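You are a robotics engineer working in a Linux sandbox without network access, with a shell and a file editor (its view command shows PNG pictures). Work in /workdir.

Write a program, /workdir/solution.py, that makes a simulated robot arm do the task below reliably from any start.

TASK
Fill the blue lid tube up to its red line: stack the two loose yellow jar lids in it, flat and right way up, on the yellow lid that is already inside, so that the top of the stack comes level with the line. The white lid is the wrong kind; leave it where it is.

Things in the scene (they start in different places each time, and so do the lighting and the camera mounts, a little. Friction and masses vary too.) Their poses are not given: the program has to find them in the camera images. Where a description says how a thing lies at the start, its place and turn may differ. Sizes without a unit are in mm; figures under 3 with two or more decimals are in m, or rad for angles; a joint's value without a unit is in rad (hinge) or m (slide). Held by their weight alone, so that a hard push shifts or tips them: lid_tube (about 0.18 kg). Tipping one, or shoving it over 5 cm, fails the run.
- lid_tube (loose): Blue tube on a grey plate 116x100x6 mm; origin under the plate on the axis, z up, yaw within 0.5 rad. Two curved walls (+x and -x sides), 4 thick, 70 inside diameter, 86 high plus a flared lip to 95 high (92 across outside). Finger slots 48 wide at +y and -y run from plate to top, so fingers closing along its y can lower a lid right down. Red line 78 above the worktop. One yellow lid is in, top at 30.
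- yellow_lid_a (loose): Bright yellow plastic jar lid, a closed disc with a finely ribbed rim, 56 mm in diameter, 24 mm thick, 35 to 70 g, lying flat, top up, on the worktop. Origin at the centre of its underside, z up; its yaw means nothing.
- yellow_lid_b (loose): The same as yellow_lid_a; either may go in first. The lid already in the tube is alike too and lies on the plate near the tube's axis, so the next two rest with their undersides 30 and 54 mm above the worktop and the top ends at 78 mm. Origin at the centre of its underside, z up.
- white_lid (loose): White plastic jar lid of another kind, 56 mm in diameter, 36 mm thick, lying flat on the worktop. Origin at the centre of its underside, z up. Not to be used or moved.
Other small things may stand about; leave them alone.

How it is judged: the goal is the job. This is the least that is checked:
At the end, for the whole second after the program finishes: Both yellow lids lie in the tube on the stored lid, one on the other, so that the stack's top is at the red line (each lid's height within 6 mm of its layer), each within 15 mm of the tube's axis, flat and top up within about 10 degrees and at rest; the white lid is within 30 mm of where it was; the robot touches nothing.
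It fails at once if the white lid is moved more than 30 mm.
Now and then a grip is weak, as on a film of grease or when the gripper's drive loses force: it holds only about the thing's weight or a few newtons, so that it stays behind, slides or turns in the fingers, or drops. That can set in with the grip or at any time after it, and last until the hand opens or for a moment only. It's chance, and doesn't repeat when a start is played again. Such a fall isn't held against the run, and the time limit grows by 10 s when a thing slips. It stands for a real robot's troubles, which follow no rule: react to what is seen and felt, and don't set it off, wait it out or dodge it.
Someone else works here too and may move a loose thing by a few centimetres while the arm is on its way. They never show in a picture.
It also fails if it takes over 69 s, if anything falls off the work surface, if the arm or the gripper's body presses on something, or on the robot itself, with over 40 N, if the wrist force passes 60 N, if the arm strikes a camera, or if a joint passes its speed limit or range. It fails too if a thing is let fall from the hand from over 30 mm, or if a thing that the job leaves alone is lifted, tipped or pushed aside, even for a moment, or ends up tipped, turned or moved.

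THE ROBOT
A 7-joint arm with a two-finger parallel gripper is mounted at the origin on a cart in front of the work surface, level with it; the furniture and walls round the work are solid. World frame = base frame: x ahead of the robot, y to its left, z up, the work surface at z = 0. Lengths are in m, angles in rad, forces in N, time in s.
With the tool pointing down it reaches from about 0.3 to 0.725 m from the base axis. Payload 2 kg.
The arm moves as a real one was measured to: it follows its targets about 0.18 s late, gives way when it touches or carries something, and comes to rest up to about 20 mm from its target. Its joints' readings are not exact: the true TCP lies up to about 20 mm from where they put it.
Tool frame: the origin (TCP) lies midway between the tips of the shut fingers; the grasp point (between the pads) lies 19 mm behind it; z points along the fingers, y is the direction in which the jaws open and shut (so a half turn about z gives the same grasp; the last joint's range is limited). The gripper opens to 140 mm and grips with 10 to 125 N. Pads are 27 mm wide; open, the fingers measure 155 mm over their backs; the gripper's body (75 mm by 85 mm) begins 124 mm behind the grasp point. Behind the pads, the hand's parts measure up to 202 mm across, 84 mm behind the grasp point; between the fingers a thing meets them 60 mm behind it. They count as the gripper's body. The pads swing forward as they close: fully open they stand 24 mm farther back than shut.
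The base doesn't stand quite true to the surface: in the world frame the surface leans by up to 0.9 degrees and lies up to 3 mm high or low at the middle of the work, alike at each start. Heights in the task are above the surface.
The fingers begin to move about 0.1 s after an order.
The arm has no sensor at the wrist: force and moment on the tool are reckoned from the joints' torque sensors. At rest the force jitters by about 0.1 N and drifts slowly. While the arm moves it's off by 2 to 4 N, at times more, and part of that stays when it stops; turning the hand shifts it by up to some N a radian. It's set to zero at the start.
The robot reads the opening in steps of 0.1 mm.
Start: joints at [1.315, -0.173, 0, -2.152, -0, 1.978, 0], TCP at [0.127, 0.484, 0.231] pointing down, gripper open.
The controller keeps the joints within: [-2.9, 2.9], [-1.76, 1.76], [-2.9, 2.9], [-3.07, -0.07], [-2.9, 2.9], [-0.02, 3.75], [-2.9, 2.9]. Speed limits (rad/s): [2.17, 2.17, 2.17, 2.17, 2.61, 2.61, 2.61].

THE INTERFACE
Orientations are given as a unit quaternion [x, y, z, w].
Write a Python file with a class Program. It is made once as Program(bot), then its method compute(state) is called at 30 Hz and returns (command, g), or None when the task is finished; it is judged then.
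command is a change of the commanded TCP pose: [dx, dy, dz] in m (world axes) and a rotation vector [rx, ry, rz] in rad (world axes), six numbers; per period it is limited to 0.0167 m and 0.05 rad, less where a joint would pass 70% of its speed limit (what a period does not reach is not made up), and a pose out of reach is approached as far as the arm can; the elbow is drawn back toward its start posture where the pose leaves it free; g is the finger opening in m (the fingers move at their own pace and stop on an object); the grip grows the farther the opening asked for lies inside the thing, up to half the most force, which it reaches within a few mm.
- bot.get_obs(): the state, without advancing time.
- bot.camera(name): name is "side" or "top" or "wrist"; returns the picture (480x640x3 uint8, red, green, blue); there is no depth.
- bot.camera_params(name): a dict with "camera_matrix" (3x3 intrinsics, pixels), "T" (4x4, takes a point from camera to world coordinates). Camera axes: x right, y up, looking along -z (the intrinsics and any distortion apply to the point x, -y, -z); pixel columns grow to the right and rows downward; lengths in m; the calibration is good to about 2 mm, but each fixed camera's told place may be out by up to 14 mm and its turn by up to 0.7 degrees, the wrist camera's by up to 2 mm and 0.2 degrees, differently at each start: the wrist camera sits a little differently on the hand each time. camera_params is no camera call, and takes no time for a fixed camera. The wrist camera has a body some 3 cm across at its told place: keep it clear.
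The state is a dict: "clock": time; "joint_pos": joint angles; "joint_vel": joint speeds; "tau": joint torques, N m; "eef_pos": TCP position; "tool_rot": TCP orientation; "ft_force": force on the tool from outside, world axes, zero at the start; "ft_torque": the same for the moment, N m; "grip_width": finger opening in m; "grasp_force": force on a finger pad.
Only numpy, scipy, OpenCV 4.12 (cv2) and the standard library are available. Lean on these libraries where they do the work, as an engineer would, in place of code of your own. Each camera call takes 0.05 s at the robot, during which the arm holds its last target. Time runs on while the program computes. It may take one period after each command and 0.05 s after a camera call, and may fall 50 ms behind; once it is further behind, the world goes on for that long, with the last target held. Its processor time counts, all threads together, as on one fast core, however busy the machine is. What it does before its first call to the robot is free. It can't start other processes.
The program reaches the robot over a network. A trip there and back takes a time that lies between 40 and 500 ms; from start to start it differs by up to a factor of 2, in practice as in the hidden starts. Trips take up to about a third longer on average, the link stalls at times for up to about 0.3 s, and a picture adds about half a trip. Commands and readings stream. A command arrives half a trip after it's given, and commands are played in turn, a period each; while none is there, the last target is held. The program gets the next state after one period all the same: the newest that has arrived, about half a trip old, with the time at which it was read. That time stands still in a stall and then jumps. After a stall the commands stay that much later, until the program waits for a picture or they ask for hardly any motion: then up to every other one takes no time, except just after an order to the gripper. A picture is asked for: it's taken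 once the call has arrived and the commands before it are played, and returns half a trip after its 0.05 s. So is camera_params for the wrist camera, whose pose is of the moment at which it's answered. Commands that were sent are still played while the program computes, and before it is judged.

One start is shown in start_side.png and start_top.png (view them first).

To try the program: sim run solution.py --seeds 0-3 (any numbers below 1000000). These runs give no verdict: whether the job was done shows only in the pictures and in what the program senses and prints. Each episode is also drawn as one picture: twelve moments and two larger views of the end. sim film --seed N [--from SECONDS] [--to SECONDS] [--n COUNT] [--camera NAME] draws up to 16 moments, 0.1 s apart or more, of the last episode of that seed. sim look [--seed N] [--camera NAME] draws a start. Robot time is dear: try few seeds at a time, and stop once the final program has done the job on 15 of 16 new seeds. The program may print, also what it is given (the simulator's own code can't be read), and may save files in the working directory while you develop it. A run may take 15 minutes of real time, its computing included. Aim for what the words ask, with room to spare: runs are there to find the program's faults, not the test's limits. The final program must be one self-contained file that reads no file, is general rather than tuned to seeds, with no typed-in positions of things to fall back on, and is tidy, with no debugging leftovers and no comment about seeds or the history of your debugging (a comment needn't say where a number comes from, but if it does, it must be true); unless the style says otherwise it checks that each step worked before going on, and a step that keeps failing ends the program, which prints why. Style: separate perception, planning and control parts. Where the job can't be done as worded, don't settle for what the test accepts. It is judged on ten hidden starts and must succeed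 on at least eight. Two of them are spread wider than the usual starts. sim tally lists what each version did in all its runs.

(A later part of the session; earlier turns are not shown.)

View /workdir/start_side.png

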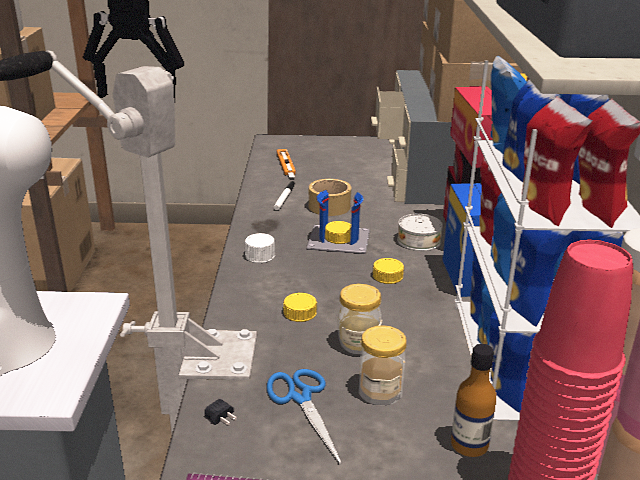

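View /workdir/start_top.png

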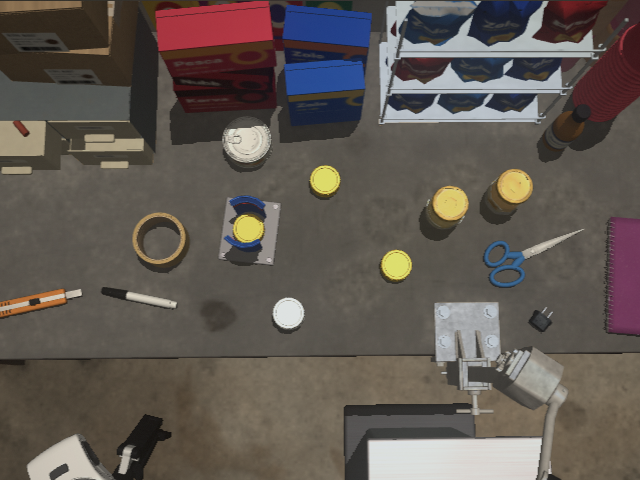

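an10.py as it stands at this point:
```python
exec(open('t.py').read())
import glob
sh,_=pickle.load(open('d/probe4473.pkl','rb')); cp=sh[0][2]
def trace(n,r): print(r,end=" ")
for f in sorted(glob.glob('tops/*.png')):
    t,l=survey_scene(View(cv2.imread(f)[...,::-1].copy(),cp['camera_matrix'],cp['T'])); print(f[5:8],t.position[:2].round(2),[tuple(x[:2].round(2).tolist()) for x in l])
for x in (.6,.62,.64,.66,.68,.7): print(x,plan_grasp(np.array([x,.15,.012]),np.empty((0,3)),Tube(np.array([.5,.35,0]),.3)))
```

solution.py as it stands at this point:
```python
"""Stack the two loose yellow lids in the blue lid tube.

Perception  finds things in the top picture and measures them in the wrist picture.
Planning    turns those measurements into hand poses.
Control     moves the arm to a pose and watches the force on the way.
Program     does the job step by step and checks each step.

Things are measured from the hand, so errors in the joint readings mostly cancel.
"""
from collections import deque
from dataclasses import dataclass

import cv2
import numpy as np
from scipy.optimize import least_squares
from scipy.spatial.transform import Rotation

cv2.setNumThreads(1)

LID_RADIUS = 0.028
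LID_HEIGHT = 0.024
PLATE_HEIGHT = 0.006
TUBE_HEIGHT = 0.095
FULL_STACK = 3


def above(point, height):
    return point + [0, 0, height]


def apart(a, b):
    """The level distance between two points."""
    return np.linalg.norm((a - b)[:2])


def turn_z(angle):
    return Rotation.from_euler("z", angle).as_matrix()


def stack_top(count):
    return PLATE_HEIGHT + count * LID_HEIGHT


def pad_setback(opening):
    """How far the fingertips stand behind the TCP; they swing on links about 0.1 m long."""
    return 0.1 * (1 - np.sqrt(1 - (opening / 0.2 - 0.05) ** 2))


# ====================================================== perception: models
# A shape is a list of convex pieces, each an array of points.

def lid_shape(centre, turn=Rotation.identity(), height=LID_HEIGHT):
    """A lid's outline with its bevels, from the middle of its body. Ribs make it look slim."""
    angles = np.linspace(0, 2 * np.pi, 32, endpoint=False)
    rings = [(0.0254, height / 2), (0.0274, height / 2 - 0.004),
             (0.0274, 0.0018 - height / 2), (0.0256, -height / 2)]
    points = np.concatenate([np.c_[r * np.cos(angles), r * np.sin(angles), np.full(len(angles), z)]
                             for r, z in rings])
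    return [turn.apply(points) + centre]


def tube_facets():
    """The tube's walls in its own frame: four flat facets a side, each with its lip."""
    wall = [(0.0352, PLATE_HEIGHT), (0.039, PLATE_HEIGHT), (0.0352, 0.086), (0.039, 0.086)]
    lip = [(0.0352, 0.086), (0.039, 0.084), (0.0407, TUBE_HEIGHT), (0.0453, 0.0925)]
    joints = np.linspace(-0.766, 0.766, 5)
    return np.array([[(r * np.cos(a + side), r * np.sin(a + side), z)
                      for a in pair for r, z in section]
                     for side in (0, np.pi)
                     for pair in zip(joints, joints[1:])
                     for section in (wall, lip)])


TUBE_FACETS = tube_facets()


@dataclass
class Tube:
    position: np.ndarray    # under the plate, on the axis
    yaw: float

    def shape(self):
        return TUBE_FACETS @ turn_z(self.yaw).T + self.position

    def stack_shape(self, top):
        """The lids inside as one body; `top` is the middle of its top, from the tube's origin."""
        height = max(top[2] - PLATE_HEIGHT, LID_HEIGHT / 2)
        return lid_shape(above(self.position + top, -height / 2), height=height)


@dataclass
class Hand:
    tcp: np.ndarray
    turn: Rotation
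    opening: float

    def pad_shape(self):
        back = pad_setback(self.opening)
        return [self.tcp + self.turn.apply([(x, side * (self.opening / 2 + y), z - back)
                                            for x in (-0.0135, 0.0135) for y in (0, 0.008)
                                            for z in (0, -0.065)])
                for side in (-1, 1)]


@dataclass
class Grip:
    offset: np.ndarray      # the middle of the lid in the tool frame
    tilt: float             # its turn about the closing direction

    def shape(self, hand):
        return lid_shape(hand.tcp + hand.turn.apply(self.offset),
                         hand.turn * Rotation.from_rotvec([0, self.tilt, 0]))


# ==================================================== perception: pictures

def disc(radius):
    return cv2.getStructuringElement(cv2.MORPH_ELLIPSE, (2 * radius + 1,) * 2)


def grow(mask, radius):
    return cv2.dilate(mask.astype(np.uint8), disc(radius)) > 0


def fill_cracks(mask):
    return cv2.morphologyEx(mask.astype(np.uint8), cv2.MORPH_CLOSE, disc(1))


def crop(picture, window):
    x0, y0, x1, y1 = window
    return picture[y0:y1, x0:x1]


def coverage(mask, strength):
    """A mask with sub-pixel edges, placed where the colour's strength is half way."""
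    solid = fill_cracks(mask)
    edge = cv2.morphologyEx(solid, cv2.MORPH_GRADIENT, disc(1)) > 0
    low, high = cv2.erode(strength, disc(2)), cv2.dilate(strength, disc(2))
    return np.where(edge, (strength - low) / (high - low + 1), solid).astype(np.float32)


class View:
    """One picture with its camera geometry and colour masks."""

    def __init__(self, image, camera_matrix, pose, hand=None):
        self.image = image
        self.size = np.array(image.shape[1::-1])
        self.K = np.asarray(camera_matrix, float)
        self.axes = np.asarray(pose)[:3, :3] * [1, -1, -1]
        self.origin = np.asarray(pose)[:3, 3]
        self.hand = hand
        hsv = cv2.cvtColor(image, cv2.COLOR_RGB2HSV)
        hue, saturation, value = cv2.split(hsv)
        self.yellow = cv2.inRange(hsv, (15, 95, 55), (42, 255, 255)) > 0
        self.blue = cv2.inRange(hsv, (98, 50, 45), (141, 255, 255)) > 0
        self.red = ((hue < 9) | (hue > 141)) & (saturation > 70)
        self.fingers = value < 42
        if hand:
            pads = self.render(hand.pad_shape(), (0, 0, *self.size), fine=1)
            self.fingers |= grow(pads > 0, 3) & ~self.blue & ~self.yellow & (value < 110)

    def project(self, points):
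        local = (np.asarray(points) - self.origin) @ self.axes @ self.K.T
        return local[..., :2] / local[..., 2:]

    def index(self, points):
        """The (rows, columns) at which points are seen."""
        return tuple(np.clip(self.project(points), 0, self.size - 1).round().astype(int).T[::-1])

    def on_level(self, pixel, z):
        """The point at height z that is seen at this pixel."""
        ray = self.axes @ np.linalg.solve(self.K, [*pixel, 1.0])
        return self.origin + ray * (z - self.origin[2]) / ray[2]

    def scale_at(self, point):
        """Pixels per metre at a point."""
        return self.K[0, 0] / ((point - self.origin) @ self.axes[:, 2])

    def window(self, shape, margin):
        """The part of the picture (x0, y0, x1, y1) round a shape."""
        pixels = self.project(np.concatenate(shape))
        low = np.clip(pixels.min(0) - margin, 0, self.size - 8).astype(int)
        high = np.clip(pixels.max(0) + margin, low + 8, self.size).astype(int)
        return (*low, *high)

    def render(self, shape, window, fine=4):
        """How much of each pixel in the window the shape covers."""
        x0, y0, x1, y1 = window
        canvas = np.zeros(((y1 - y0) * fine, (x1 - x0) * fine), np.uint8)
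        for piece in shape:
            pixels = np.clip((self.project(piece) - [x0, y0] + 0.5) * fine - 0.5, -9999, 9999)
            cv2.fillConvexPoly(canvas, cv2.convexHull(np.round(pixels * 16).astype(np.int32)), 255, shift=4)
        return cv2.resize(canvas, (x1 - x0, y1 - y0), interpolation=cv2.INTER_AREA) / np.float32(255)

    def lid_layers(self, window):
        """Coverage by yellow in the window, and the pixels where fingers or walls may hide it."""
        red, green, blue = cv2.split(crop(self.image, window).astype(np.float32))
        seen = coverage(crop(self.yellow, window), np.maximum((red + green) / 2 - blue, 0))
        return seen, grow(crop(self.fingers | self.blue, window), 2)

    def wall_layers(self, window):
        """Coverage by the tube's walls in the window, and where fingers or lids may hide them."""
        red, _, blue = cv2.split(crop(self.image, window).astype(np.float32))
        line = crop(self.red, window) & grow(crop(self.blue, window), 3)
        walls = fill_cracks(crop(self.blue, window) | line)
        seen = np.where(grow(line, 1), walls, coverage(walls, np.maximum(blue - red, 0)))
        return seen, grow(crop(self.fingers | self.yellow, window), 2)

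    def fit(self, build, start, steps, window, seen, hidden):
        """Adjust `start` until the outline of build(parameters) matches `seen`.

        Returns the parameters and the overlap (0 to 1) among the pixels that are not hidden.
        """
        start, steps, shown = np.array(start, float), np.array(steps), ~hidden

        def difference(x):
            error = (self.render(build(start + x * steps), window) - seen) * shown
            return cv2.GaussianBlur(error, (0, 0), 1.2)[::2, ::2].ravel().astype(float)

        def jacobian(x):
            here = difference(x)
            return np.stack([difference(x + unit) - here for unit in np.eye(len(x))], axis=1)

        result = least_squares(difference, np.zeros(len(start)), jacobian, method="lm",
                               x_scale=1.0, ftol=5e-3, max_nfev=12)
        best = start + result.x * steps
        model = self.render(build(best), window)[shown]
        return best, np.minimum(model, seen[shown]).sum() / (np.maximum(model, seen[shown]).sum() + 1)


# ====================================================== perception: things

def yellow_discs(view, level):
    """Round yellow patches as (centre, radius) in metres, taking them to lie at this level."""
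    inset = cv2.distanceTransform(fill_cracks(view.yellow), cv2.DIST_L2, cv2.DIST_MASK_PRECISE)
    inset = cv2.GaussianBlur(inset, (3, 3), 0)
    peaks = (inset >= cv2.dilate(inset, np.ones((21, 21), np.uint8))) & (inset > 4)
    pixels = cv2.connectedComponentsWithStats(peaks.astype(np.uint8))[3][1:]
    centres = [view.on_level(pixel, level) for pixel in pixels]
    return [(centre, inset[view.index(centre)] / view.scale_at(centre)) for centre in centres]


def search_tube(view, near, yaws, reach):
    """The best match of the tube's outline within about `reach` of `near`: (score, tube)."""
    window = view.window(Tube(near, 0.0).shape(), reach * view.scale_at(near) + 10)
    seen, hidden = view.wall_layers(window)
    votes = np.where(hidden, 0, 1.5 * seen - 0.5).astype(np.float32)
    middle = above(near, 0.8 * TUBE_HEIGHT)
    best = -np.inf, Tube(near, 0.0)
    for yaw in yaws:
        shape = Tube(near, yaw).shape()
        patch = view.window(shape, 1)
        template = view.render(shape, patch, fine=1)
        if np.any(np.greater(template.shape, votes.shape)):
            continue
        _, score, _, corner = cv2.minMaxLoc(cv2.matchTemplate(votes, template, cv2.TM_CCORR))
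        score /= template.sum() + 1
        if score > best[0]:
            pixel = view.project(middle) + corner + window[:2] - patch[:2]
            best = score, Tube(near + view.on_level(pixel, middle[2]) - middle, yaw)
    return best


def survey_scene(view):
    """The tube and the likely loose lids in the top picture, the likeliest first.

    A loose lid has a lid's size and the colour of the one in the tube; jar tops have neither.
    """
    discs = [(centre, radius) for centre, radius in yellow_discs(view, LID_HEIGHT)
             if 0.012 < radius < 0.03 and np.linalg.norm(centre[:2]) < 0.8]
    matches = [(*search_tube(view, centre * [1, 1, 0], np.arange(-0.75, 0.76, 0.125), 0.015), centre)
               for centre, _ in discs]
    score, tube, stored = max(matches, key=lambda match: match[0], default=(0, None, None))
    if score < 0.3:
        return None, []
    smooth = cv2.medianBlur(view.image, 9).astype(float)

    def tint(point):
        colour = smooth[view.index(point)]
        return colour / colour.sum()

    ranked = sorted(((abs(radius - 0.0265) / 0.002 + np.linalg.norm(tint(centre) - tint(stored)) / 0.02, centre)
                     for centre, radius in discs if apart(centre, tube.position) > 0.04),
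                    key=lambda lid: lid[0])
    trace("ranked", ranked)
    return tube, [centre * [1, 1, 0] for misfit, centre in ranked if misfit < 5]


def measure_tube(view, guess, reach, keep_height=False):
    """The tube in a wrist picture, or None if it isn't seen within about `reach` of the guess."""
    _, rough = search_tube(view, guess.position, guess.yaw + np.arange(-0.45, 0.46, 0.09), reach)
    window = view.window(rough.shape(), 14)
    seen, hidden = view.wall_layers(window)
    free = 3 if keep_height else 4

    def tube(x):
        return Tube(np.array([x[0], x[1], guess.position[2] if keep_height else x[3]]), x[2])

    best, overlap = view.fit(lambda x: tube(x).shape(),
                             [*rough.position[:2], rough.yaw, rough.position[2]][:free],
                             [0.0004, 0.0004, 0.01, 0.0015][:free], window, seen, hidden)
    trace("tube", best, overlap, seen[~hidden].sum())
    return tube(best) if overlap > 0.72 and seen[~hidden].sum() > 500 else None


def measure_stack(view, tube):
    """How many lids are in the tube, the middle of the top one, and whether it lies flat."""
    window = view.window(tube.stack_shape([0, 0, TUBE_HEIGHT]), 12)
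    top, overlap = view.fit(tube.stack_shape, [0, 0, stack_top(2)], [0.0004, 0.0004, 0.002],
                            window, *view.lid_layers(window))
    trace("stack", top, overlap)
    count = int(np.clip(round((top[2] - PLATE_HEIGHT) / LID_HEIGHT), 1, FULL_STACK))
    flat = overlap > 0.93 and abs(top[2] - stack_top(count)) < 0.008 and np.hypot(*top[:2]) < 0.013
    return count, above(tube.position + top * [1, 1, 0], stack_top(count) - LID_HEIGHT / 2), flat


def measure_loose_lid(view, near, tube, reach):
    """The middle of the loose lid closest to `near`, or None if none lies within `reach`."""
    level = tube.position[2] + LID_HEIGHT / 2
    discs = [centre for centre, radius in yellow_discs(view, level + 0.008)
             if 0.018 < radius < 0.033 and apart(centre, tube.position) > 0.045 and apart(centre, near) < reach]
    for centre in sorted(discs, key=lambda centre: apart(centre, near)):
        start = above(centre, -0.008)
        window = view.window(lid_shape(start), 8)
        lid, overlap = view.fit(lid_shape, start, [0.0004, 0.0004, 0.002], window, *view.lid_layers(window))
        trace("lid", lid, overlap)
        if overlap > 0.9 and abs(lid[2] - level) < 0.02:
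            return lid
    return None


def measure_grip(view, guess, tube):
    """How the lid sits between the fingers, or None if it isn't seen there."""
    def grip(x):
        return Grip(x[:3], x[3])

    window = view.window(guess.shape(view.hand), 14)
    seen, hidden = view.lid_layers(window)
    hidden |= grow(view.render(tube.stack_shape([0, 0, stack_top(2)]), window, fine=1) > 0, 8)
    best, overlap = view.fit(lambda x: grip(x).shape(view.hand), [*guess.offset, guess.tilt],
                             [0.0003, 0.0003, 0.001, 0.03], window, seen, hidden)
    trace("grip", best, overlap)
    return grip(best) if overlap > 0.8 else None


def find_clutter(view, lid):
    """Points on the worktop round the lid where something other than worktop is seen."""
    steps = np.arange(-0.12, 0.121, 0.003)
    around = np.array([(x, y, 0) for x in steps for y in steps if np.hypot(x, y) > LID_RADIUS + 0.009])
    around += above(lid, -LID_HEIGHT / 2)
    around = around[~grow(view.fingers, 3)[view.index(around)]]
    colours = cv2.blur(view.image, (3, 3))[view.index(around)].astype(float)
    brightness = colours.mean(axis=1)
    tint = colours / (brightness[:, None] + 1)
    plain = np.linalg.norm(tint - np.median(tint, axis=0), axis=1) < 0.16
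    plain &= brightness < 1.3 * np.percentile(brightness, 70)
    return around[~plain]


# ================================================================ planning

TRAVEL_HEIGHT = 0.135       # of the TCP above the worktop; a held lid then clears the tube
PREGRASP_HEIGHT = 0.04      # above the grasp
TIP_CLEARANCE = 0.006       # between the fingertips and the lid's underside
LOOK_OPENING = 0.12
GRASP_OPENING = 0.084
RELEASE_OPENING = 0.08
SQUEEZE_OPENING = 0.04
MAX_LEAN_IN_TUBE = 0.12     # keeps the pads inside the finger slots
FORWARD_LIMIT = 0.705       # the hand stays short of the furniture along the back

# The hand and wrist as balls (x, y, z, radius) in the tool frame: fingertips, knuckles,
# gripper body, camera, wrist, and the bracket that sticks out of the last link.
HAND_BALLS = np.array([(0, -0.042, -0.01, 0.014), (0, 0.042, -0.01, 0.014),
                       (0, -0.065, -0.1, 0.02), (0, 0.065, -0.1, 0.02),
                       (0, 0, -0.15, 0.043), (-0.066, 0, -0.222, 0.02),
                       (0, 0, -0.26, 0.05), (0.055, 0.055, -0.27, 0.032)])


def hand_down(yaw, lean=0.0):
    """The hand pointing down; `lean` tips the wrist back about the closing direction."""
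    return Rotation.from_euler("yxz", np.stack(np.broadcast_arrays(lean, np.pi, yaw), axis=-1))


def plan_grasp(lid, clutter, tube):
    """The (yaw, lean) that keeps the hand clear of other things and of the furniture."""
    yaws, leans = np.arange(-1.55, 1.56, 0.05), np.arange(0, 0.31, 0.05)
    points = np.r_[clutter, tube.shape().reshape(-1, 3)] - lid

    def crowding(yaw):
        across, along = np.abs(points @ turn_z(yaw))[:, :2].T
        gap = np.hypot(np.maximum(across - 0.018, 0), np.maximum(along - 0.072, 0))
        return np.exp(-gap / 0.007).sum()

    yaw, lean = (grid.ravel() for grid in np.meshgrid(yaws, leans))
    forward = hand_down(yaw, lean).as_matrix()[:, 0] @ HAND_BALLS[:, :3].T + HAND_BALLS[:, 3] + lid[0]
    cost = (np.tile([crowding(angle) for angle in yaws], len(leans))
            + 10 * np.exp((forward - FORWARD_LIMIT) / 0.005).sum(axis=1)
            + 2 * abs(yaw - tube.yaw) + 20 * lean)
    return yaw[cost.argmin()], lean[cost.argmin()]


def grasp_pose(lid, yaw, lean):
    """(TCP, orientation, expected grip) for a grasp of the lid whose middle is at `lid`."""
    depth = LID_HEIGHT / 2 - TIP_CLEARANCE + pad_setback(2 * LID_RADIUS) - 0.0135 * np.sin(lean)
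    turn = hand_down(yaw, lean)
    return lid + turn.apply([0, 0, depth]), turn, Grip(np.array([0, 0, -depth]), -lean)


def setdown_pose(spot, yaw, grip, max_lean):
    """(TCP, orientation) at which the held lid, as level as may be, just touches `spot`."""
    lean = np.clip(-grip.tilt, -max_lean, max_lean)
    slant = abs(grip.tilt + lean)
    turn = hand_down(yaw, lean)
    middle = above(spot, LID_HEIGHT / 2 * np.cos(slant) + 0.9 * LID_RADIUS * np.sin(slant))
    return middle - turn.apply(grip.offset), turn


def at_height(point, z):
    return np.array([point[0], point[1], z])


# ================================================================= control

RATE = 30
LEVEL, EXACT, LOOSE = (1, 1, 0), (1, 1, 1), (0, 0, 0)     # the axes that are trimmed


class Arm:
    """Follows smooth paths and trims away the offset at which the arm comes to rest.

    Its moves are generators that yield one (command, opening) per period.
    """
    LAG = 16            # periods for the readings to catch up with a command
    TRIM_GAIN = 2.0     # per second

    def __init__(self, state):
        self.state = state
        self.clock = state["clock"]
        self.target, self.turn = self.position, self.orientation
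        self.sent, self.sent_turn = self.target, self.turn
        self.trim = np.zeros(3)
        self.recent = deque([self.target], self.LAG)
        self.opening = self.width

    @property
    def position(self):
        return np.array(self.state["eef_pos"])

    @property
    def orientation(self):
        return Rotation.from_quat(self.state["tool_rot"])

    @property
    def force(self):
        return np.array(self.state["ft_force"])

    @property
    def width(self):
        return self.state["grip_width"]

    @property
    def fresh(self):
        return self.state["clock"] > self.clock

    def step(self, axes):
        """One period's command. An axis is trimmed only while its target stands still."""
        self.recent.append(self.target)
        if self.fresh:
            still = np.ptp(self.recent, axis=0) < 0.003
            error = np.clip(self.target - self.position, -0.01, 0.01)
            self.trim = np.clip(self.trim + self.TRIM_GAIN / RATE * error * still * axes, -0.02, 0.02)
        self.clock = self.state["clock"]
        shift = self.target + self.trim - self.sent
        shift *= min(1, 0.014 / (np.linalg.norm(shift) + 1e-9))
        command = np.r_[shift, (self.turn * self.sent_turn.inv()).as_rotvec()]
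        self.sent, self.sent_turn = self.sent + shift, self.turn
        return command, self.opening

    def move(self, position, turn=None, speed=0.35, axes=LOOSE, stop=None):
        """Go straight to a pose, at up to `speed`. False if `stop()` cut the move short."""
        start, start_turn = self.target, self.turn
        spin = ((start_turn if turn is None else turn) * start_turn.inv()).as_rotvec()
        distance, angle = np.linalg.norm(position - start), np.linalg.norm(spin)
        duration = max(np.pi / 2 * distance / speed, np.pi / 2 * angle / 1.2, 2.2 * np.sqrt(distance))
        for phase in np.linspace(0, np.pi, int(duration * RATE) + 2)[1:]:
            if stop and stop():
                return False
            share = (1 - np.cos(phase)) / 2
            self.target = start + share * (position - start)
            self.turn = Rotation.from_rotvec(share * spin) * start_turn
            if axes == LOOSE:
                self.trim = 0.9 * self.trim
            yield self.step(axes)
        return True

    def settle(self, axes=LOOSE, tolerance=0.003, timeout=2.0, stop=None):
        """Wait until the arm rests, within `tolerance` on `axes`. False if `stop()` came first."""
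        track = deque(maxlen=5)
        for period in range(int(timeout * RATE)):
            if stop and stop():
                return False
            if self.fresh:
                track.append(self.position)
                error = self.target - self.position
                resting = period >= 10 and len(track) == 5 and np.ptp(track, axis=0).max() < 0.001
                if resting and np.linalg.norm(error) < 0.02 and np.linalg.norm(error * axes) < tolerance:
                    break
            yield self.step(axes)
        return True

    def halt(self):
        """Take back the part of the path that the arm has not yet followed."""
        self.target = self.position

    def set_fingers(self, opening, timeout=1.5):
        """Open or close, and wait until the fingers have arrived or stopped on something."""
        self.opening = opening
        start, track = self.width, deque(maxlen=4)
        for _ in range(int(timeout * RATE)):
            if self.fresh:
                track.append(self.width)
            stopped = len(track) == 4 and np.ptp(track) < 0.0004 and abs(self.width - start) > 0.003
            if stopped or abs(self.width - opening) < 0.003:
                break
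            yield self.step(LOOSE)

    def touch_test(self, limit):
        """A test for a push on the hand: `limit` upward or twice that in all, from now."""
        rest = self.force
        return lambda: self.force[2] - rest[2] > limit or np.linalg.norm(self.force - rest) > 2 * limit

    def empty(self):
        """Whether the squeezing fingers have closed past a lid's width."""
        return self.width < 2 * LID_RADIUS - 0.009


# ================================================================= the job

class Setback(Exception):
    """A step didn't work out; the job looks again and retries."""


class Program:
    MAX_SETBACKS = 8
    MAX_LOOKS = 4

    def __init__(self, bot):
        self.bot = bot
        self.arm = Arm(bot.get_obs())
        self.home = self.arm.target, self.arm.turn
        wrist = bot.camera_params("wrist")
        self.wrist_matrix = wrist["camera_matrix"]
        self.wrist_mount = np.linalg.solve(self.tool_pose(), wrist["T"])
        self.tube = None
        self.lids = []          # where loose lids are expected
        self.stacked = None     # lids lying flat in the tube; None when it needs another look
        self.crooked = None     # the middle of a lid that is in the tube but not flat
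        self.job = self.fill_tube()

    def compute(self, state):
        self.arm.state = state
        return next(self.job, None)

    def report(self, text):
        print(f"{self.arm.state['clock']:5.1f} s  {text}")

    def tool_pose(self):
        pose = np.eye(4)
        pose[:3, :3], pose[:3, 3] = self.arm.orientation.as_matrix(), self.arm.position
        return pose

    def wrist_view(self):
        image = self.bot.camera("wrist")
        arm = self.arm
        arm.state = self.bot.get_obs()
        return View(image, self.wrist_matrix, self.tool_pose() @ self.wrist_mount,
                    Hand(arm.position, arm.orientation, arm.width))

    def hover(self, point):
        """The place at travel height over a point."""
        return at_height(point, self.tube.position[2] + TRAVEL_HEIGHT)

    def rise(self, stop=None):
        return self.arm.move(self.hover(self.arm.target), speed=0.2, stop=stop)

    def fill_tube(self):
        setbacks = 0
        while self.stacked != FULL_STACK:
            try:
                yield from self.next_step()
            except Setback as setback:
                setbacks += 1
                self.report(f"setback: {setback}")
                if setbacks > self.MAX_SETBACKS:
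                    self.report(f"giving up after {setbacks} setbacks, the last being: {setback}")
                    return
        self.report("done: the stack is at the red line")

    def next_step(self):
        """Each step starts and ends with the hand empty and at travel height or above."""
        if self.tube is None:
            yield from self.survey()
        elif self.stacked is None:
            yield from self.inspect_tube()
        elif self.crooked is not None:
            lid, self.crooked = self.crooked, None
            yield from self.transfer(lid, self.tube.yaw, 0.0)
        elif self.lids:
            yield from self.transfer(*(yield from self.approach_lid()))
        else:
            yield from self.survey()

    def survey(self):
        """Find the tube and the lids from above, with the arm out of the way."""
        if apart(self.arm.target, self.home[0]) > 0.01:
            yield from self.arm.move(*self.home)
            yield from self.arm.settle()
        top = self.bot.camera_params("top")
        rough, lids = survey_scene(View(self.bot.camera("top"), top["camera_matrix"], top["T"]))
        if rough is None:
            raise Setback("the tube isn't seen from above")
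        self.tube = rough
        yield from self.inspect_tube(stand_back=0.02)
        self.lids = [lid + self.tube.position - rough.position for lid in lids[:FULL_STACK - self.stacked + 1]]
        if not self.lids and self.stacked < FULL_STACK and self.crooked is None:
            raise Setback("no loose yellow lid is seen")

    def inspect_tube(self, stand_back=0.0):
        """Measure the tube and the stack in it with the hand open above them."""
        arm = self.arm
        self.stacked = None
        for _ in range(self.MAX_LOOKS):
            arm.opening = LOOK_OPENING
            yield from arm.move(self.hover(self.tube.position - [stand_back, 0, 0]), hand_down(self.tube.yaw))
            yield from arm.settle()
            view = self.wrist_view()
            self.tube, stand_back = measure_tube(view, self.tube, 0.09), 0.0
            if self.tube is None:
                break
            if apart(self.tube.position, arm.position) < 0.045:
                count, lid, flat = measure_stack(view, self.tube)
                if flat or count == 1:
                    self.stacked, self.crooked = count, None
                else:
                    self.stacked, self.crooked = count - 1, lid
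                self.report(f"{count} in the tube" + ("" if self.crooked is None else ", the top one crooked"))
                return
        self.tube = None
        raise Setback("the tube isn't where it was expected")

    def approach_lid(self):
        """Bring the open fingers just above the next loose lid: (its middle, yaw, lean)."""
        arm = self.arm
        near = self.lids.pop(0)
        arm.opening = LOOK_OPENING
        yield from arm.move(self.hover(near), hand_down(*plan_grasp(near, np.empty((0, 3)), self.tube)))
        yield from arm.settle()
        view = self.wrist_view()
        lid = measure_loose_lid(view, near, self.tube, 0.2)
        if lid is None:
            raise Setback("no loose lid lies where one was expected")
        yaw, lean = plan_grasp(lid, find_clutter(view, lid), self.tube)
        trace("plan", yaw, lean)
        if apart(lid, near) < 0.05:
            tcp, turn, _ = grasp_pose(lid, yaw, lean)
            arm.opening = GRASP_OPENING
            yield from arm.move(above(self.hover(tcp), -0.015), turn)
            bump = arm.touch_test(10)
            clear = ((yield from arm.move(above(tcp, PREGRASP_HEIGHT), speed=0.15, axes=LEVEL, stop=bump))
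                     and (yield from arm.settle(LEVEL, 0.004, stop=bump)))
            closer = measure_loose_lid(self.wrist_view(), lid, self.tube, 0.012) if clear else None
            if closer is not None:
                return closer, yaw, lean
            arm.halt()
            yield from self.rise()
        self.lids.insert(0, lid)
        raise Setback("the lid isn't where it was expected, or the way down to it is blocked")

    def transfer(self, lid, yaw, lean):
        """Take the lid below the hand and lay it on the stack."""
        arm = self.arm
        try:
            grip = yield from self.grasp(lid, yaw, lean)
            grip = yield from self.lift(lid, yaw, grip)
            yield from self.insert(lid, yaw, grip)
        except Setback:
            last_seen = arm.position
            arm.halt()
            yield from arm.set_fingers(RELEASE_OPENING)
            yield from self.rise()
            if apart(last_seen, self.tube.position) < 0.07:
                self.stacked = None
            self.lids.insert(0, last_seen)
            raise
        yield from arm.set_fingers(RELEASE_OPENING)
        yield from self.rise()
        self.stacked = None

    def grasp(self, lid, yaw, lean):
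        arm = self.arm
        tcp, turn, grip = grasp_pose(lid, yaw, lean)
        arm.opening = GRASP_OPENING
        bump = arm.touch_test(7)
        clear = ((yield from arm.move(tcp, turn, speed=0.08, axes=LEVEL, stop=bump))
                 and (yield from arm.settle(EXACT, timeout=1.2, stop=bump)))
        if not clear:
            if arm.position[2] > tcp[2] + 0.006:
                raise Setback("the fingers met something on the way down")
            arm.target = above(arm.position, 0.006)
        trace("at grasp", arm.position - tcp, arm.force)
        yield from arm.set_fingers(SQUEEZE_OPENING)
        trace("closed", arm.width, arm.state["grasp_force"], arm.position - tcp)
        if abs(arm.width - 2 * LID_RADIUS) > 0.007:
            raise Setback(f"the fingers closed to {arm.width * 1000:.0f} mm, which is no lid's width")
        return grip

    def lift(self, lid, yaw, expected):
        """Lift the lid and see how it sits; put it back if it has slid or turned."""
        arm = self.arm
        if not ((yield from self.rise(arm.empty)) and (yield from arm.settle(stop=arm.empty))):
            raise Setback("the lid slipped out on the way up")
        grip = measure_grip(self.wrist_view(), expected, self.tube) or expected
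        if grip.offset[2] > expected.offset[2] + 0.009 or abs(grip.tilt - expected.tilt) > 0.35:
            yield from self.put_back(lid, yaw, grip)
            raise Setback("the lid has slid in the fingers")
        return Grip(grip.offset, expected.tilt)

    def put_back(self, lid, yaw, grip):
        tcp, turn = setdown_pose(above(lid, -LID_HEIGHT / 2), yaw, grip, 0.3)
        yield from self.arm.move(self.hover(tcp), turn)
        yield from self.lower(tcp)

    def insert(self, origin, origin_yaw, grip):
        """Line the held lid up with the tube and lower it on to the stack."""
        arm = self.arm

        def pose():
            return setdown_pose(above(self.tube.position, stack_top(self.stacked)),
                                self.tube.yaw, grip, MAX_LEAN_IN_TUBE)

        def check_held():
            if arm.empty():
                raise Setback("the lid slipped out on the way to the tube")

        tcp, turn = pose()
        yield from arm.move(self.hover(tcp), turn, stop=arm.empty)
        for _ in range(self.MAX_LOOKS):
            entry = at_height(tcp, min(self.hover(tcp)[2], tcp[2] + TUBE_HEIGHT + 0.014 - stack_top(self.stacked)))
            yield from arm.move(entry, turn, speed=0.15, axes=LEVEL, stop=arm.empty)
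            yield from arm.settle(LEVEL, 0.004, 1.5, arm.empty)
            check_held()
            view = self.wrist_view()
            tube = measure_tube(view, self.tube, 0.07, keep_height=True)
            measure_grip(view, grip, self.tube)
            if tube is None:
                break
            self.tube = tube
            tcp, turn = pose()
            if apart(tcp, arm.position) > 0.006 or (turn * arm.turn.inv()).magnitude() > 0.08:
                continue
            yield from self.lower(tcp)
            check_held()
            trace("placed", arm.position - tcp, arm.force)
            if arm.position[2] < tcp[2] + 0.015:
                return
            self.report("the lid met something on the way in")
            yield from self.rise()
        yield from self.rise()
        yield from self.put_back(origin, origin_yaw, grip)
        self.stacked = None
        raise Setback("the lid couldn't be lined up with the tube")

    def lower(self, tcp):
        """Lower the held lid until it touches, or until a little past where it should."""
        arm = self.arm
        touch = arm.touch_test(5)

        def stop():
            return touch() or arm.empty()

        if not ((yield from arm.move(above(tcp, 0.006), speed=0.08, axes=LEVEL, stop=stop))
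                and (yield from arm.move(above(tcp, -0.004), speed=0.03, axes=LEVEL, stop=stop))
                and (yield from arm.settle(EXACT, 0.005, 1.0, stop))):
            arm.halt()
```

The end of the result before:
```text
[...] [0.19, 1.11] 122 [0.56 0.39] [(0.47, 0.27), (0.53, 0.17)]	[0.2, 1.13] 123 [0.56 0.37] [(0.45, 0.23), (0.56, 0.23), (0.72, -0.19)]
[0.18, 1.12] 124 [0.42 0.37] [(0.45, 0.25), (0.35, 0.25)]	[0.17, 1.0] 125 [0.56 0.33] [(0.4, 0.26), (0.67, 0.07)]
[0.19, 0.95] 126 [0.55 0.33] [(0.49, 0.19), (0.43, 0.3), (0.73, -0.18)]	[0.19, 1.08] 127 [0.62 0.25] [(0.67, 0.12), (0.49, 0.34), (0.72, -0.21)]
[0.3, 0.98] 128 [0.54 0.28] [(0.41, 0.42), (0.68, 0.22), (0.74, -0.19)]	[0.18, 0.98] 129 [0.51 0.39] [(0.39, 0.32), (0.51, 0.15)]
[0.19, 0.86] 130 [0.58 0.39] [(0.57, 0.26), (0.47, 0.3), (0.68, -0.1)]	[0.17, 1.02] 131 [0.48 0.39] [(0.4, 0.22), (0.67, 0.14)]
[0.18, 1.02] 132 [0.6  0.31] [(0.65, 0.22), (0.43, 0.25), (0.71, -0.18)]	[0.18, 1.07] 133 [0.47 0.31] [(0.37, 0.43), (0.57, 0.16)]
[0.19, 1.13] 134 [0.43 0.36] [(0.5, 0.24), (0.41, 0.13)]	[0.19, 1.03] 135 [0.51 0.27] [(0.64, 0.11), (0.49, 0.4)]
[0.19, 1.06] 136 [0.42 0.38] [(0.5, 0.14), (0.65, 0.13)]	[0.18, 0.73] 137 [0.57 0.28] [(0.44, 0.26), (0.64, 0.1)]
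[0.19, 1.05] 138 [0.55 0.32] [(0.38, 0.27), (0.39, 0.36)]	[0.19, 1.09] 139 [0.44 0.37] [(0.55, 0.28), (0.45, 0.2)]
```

```bash
cd /workdir; python3 - <<'E'
s=open('work.py').read()
def rep(a,b):
    global s
    assert s.count(a)==1,a
    s=s.replace(a,b)
rep("for centre, radius in discs if apart(centre, tube.position) > 0.04),","for centre, radius in discs if radius > 0.022 and apart(centre, tube.position) > 0.04),")
rep("misfit < 9]","misfit < 6.5]")
rep('''def plan_grasp(lid''','''def forward_extent(point, yaw, lean):
    """The greatest x of each of the hand's balls, with the TCP over `point`."""
    return hand_down(yaw, lean).as_matrix()[..., 0, :] @ HAND_BALLS[:, :3].T + HAND_BALLS[:, 3] + point[0]


def lean_at_tube(tube):
    """The least lean that keeps the wrist off the furniture, as far as the slots allow."""
    for lean in np.linspace(0, MAX_LEAN_IN_TUBE, 4):
        if forward_extent(tube.position, tube.yaw, lean).max() < FORWARD_LIMIT:
            break
    return lean


def plan_grasp(lid''')
rep('''    forward = hand_down(yaw, lean).as_matrix()[:, 0] @ HAND_BALLS[:, :3].T + HAND_BALLS[:, 3] + lid[0]
''','')
rep("np.exp((forward - FORWARD_LIMIT)","np.exp((forward_extent(lid, yaw, lean) - FORWARD_LIMIT)")
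rep("+ 20 * lean)","+ 20 * abs(lean - lean_at_tube(tube)))")
rep('''def setdown_pose(spot, yaw, grip, max_lean):''','''def setdown_pose(spot, yaw, grip, lean_range):''')
rep("np.clip(-grip.tilt, -max_lean, max_lean)","np.clip(-grip.tilt, *lean_range)")
rep("yaw, grip, MAX_LEAN)","yaw, grip, (lean, MAX_LEAN))")
rep("            return setdown_pose(above(self.tube.position, layer), self.tube.yaw, grip, MAX_LEAN_IN_TUBE)","""            return setdown_pose(above(self.tube.position, layer), self.tube.yaw, grip,
                                (lean_at_tube(self.tube), MAX_LEAN_IN_TUBE))""")
rep('''            yield from arm.move(self.hover(self.tube.position - [stand_back, 0, 0]), hand_down(self.tube.yaw))
''','''            yield from arm.move(self.hover(self.tube.position - [stand_back, 0, 0]),
                                hand_down(self.tube.yaw, lean_at_tube(self.tube)))
''')
# a Pick carries where and how a lid is taken
rep('''def hand_down(yaw''','''@dataclass
class Pick:
    lid: np.ndarray         # the middle of its body
    yaw: float
    lean: float


def hand_down(yaw''')
rep('''    """The (yaw, lean) that keeps''','''    """The pick that keeps''')
rep("    return yaw[cost.argmin()], lean[cost.argmin()]","    return Pick(lid, yaw[cost.argmin()], lean[cost.argmin()])")
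rep('''def grasp_pose(lid, yaw, lean):
    """(TCP, orientation, expected grip) for a grasp of the lid whose middle is at `lid`."""
    depth = LID_HEIGHT / 2 - TIP_CLEARANCE + pad_setback(2 * LID_RADIUS) - 0.0135 * np.sin(lean)
    turn = hand_down(yaw, lean)
    return lid + turn.apply([0, 0, depth]), turn, Grip(np.array([0, 0, -depth]), -lean)''','''def grasp_pose(pick):
    """(TCP, orientation, expected grip) at which the fingers close."""
    depth = LID_HEIGHT / 2 - TIP_CLEARANCE + pad_setback(2 * LID_RADIUS) - PAD_WIDTH / 2 * np.sin(pick.lean)
    turn = hand_down(pick.yaw, pick.lean)
    return pick.lid + turn.apply([0, 0, depth]), turn, Grip(np.array([0, 0, -depth]), -pick.lean)''')
rep("for x in (-0.0135, 0.0135)","for x in (-PAD_WIDTH / 2, PAD_WIDTH / 2)")
rep("FULL_STACK = 3\n","FULL_STACK = 3\nPAD_WIDTH = 0.027\n")
rep("self.transfer(lid, self.tube.yaw, 0.0)","self.transfer(Pick(lid, self.tube.yaw, lean_at_tube(self.tube)))")
rep("self.transfer(*(yield from self.approach_lid()))","self.transfer((yield from self.approach_lid()))")
rep("loose lid: (its middle, yaw, lean).","loose lid, and return the pick.")
rep('''            yield from arm.move(self.hover(near), hand_down(*plan_grasp(near, np.empty((0, 3)), self.tube)))
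''','''            pick = plan_grasp(near, np.empty((0, 3)), self.tube)
            yield from arm.move(self.hover(near), hand_down(pick.yaw, pick.lean))
''')
rep('''        yaw, lean = plan_grasp(lid, find_clutter(view, lid), self.tube)
        trace("plan", yaw, lean)
        tcp, turn, _ = grasp_pose(lid, yaw, lean)''','''        pick = plan_grasp(lid, find_clutter(view, lid), self.tube)
        trace("plan", pick.yaw, pick.lean)
        tcp, turn, _ = grasp_pose(pick)''')
rep("return closer, yaw, lean","return Pick(closer, pick.yaw, pick.lean)")
rep("def transfer(self, lid, yaw, lean)","def transfer(self, pick)")
rep("self.grasp(lid, yaw, lean)","self.grasp(pick)");rep("self.lift(lid, yaw, grip)","self.lift(pick, grip)");rep("self.insert(lid, yaw, grip)","self.insert(pick, grip)")
rep("def grasp(self, lid, yaw, lean)","def grasp(self, pick)");rep("grip = grasp_pose(lid, yaw, lean)","grip = grasp_pose(pick)")
rep("def lift(self, origin, yaw, expected)","def lift(self, pick, expected)");rep("self.put_back(origin, yaw, grip)","self.put_back(pick, grip)")
rep("def put_back(self, origin, yaw, grip)","def put_back(self, pick, grip)")
rep("above(origin, -LID_HEIGHT / 2), yaw, grip, (lean, MAX_LEAN))","above(pick.lid, -LID_HEIGHT / 2), pick.yaw, grip, (pick.lean, pick.lean))")
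rep("def insert(self, origin, origin_yaw, grip)","def insert(self, pick, grip)");rep("self.put_back(origin, origin_yaw, grip)","self.put_back(pick, grip)")
open('work.py','w').write(s)
E
cat > inj.py <<'E'

_Q = Program
class Program(_Q):
    n=0; m=0
    def lift(s,pick,exp):
        s.n+=1; a=s.arm
        if s.n==1 and 'A' in MODE:      # lid stays behind
            print('INJECT stay behind'); yield from a.set_fingers(.07); yield from a.move(above(a.target,.04)); yield from a.settle(); a.opening=SQUEEZE_OPENING
        if s.n==1 and 'B' in MODE:      # lid ends up beside the tube, hand elsewhere
            print('INJECT lost near tube'); d=(s.tube.position-a.target)*[1,1,0]; L=np.linalg.norm(d)
            yield from a.move(above(a.target,.018)); yield from a.move(a.target+d/L*(L-.075),speed=.1); yield from a.settle()
            yield from a.set_fingers(.07); yield from s.rise(); a.opening=SQUEEZE_OPENING; yield from a.move(s.hover(s.tube.position))
        if s.n==2 and 'S' in MODE:
            print('INJECT slid'); exp=Grip(exp.offset-[0,0,.009],exp.tilt)
        return (yield from super().lift(pick,exp))
    def insert(s,pick,grip):
        if s.n==1 and 'T' in MODE:
            print('INJECT tube off'); s.tube=Tube(s.tube.position+[-.03,.025,0],s.tube.yaw+.25)
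        yield from super().insert(pick,grip)
    def lower(s,tcp):
        s.m+=1;a=s.arm
        if s.m==1 and 'C' in MODE:
            print('INJECT drop in tube'); yield from a.move(above(tcp,.02),speed=.08,axes=LEVEL); yield from a.settle(); yield from a.set_fingers(.07); yield from a.move(above(tcp,.04)); yield from a.settle(); a.opening=SQUEEZE_OPENING
        return (yield from super().lower(tcp))
E
cat work.py dev.py > t.py; python3 an10.py | cut -c1-80 | head -40 | awk -F'), ' 'NF!=2'
(cat t.py inj.py; echo "MODE='AS'") > ta.py; (cat t.py inj.py; echo "MODE='B'") > tb.py; (cat t.py inj.py; echo "MODE='TC'") > tc.py
(sim run ta.py --seeds 111; sim run tb.py --seeds 134; sim run tc.py --seeds 127) > o2.txt; cut -c1-170 o2.txt
```

```text
[0.19, 1.03] 120 [0.47 0.41] [(0.61, 0.12), (0.49, 0.28), (0.51, 0.06)]
[0.19, 0.86] 130 [0.58 0.39] [(0.57, 0.26), (0.47, 0.3), (0.68, -0.1)]
seed 111: ran (38.0 s, 0.52 s of it while the program computed)
  peaks (forces smoothed over 0.04 s; joint_speed as a share of its limit): {'wrist_N': 9.08, 'joint_speed': 0.37}
  printed:
           survey [0.19, 1.12]
       shot 0 t=3.3 [0.4978 0.2424 0.1328] 0.1201 0
           tube [0.5366 0.2574 0.1488 0.0041] 0.968 6271.1191
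           stack [ 0.0015 -0.0015  0.0328  0.0079 -0.0013] 0.9911
      3.3 s  1 in the tube
       shot 1 t=5.3 [0.4636 0.078  0.1381] 0.1201 0
           lid [0.4656 0.0719 0.016 ] 0.9794
           plan 0.15 0.0
       shot 2 t=7.2 [0.4645 0.0714 0.0445] 0.084 0
           lid [0.4639 0.0752 0.0166] 0.9837
           at grasp [-0.0002  0.0016 -0.0001] [-2.1861 -2.9484  1.9312]
       WEAK t=8.72 [0.4639 0.0758 0.0068] 0.0575 0.0
       firm t=8.75 [0.4643 0.0759 0.0072] 0.0526 57.9
           closed 0.0523 63.584 [0.0017 0.0011 0.0017]
    INJECT stay behind
       WEAK t=10.59 [0.4702 0.0772 0.0425] 0.0497 0.0
       firm t=10.62 [0.4699 0.0772 0.0425] 0.0435 0.0
     11.5 s  setback: the lid slipped out on the way up
       shot 3 t=12.3 [0.4749 0.0797 0.137 ] 0.1201 0
           lid [0.4655 0.0737 0.016 ] 0.9793
           plan 0.15 0.0
       shot 4 t=14.2 [0.4636 0.0729 0.0443] 0.084 0
           lid [0.464  0.0761 0.0166] 0.9846
           at grasp [ 0.0013  0.0008 -0.0003] [ 0.6229 -1.8746  1.8126]
           closed 0.0523 63.4953 [0.0027 0.0011 0.0015]
    INJECT slid
       shot 5 t=17.6 [0.4679 0.0774 0.1343] 0.0523 64
           grip [-0.0023  0.0009 -0.0104] 0.9388
           grip [-0.0019  0.0005 -0.0103 -0.1693] 0.9458
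       shot 6 t=20.5 [0.5387 0.2577 0.1063] 0.0523 64
           tube [0.5358 0.2573 0.1487] 0.9546 2541.6128
           grip [ 0.0009 -0.0016 -0.0109] 0.995
           placed [-0.0009 -0.001   0.0039] [-2.2339 -2.8926  5.9403]
       shot 7 t=24.2 [0.5396 0.2574 0.1367] 0.1201 0
           tube [0.5364 0.2568 0.1484 0.0043] 0.9629 4806.5615
           stack [-0.001  -0.0033  0.0544  0.0012 -0.0038] 0.9885
     24.2 s  2 in the tube
       shot 8 t=25.9 [0.4163 0.2178 0.1385] 0.1201 0
           lid [0.4157 0.2231 0.0182] 0.9826
           plan 0.15 0.0
       shot 9 t=27.7 [0.4138 0.2244 0.0465] 0.084 0
           lid [0.4136 0.2251 0.0183] 0.9845
           at grasp [-0.0007  0.0014 -0.0003] [ 0.5314 -2.3004  1.2595]
       WEAK t=29.30 [0.4134 0.2258 0.0083] 0.0575 0.0
       firm t=29.32 [0.4138 0.2259 0.0088] 0.0526 57.6
           closed 0.0523 63.5698 [0.0012 0.0014 0.0015]
       shot 10 t=31.2 [0.4186 0.2245 0.1347] 0.0523 64
           grip [-0.0007 -0.0006 -0.0064] 0.9931
       shot 11 t=33.1 [0.5348 0.2549 0.1179] 0.0523 64
           tube [0.5368 0.2578 0.152 ] 0.9166 1997.3801
           grip [-0.0007 -0.0006 -0.0064] 0.9985
           placed [ 0.0032  0.0014 -0.    ] [-1.8129 -3.6429 15.8005]
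       shot 12 t=36.6 [0.5456 0.2609 0.1367] 0.1201 0
           tube [0.536  0.2568 0.1482 0.0041] 0.964 3484.5571
           stack [ 0.0061  0.0015  0.0788  0.0007 -0.0031] 0.9824
     36.6 s  3 in the tube
     36.6 s  done: the stack is at the red line
    saved 16
seed 111 drawn, picture: /workdir/pics/film_18_111.png
1 run
seed 134: ran (43.48 s, 0.62 s of it while the program computed)
  peaks (forces smoothed over 0.04 s; joint_speed as a share of its limit): {'wrist_N': 10.29, 'joint_speed': 0.42}; upsets: ['yellow_lid_a was moved 31 mm at 1.8 s']
  printed:
           survey [0.19, 1.11]
       shot 0 t=2.6 [0.4093 0.3354 0.1331] 0.1201 0
           tube [0.449  0.3557 0.2662 0.0042] 0.9679 6424.6904
           stack [-0.      0.0014  0.0309 -0.      0.0014] 0.9901
      2.6 s  1 in the tube
       shot 1 t=4.4 [0.5169 0.2335 0.1361] 0.1201 0
           lid [0.49   0.2198 0.015 ] 0.9786
           plan 0.25 0.0
       shot 2 t=6.4 [0.4868 0.2181 0.0427] 0.084 0
           lid [0.4875 0.222  0.017 ] 0.9836
           at grasp [ 0.0009  0.0014 -0.0014] [-0.4388  2.4586  0.2882]
       WEAK t=7.88 [0.4885 0.2233 0.0059] 0.0575 0.0
       firm t=7.92 [0.4891 0.2236 0.0067] 0.0526 63.8
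           closed 0.0526 63.5834 [0.0024 0.0019 0.0004]
    INJECT lost near tube
       WEAK t=11.12 [0.4739 0.2878 0.1357] 0.0517 0.0
       firm t=11.47 [0.4567 0.3251 0.1374] 0.04 0.0
     11.9 s  setback: the lid slipped out on the way up
       shot 3 t=13.2 [0.4482 0.3577 0.136 ] 0.1201 0
           tube [0.4487 0.3554 0.2685 0.0044] 0.9428 5090.6514
           stack [0.0003 0.0014 0.0301 0.0002 0.0015] 0.9825
     13.2 s  1 in the tube
       shot 4 t=15.0 [0.4186 0.1319 0.1383] 0.1201 0
           lid [0.4212 0.125  0.0148] 0.9782
           plan 0.3 0.0
       shot 5 t=16.8 [0.4203 0.1233 0.0436] 0.084 0
           lid [0.4192 0.1275 0.0156] 0.9825
           at grasp [-0.0006  0.001   0.0002] [0.9777 1.0141 0.6536]
       WEAK t=18.29 [0.4189 0.1278 0.0061] 0.0575 0.9
       firm t=18.32 [0.4196 0.128  0.007 ] 0.0524 63.8
           closed 0.0524 63.5538 [0.0012 0.0008 0.0019]
       shot 6 t=20.1 [0.4226 0.1289 0.1342] 0.0524 64
           grip [-0.0004  0.001  -0.0064] 0.991
       shot 7 t=22.7 [0.4501 0.3567 0.118 ] 0.0524 64
           tube [0.4484 0.3555 0.2664] 0.9506 1642.4404
           grip [-0.0002  0.001  -0.0061] 0.9953
           placed [ 0.0001 -0.0005 -0.0009] [-0.672   1.0885  4.0286]
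       shot 8 t=26.6 [0.4538 0.358  0.1369] 0.1201 0
           tube [0.4485 0.3552 0.2679 0.0049] 0.966 4499.9668
           stack [ 0.0031 -0.0012  0.0528  0.0005  0.0014] 0.988
     26.6 s  2 in the tube
       shot 9 t=27.7 [0.4662 0.3308 0.1341] 0.1201 0
           lid [0.4713 0.2804 0.0242] 0.9755
       shot 10 t=29.9 [0.4799 0.2842 0.1337] 0.1201 0
           lid [0.4716 0.2822 0.0239] 0.9774
           plan -1.2 0.0
       shot 11 t=31.6 [0.4688 0.2806 0.0505] 0.084 0
           lid [0.4701 0.2842 0.0225] 0.9823
           at grasp [ 0.0008  0.0016 -0.0019] [-2.849   1.3701  1.6774]
           closed 0.0526 62.6963 [ 0.0016  0.0014 -0.0015]
       shot 12 t=34.7 [0.4737 0.2849 0.1347] 0.0526 63
           grip [-0.0002  0.0008 -0.0081] 0.9921
       shot 13 t=38.7 [0.4509 0.3572 0.1173] 0.0526 63
           tube [0.4478 0.3556 0.2666] 0.9573 1639.7893
           grip [-0.0001  0.0008 -0.0078] 0.9944
           placed [0.0031 0.0011 0.0038] [-0.6349  2.9808  4.4139]
       shot 14 t=42.0 [0.4545 0.3609 0.1379] 0.1201 0
           tube [0.4482 0.3555 0.2668 0.0049] 0.9695 3541.4492
           stack [ 0.0051 -0.0001  0.0777  0.0005  0.0005] 0.9764
     42.0 s  3 in the tube
     42.0 s  done: the stack is at the red line
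    saved 17
seed 134 drawn, picture: /workdir/pics/film_19_134.png
1 run
seed 127: ran (33.11 s, 0.54 s of it while the program computed)
  peaks (forces smoothed over 0.04 s; joint_speed as a share of its limit): {'wrist_N': 7.87, 'joint_speed': 0.37}
  printed:
           survey [0.19, 1.1]
       shot 0 t=3.4 [0.5781 0.2493 0.131 ] 0.1201 0
           tube [0.6052 0.2338 0.3971 0.004 ] 0.9662 5923.751
           stack [ 0.0002 -0.0001  0.031  -0.     -0.0003] 0.9886
      3.4 s  1 in the tube
       shot 1 t=5.2 [0.6551 0.1106 0.1356] 0.1201 0
           lid [0.6578 0.1065 0.0182] 0.9829
           plan -0.35 0.15
       shot 2 t=6.9 [0.6592 0.1057 0.0459] 0.084 0
           lid [0.6563 0.1097 0.0181] 0.9853
           at grasp [-0.0011  0.0011 -0.0025] [ 1.4519 -1.1657 -0.7223]
       WEAK t=8.32 [0.6566 0.1095 0.0078] 0.0555 5.0
       firm t=8.36 [0.6574 0.1096 0.0091] 0.0524 63.4
           closed 0.0524 63.3611 [ 0.0004  0.0005 -0.0006]
       shot 3 t=10.0 [0.6611 0.1124 0.1341] 0.0524 63
           grip [-0.0003  0.0006 -0.0081] 0.9662
    INJECT tube off
       shot 4 t=12.4 [0.5727 0.258  0.1176] 0.0524 63
           tube [0.6055 0.235  0.3925] 0.9625 2968.4648
           grip [-0.0006  0.0006 -0.0086] 0.9929
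       shot 5 t=14.4 [0.6088 0.2365 0.1162] 0.0524 63
           tube [0.6049 0.2343 0.4006] 0.9321 2091.0146
           grip [ 0.0008  0.0004 -0.0055] 0.9928
    INJECT drop in tube
       WEAK t=17.36 [0.6111 0.2366 0.0753] 0.0497 0.0
       firm t=17.39 [0.6111 0.2366 0.0753] 0.042 0.0
     18.3 s  setback: the lid slipped out on the way to the stack
       shot 6 t=19.0 [0.6047 0.234  0.1362] 0.1201 0
           tube [0.6057 0.2333 0.3941 0.0021] 0.9651 4991.1016
           stack [-0.0008 -0.0015  0.0542  0.0013  0.0004] 0.991
     19.0 s  2 in the tube
       shot 7 t=20.8 [0.4712 0.3349 0.1335] 0.1201 0
           lid [0.4765 0.3329 0.0184] 0.9825
           plan 0.4 0.05
       shot 8 t=22.4 [0.4755 0.3319 0.0457] 0.084 0
           lid [0.4739 0.3348 0.0185] 0.9847
           at grasp [ 0.0002  0.0019 -0.0016] [3.2618 0.1398 0.0002]
       WEAK t=23.92 [0.4753 0.336  0.008 ] 0.0555 4.5
       firm t=23.95 [0.476  0.3365 0.0092] 0.0524 63.6
           closed 0.0524 63.5955 [0.0018 0.0017 0.0003]
       shot 9 t=25.6 [0.4781 0.3371 0.1319] 0.0524 64
           grip [-0.0021  0.0007 -0.0074] 0.9922
       shot 10 t=28.1 [0.6089 0.2364 0.1142] 0.0524 64
           tube [0.6053 0.234  0.3998] 0.9171 1727.5403
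           grip [-0.0014  0.0006 -0.0061] 0.994
           placed [0.0009 0.0009 0.0003] [ 1.9664 -1.0349  1.8361]
       shot 11 t=31.7 [0.6091 0.2368 0.1348] 0.1201 0
           tube [0.6053 0.2334 0.397  0.0036] 0.9576 3966.6162
           stack [ 0.002   0.0001  0.0787 -0.0004 -0.0014] 0.9905
     31.7 s  3 in the tube
     31.7 s  done: the stack is at the red line
    saved 18
seed 127 drawn, picture: /workdir/pics/film_20_127.png
1 run
```

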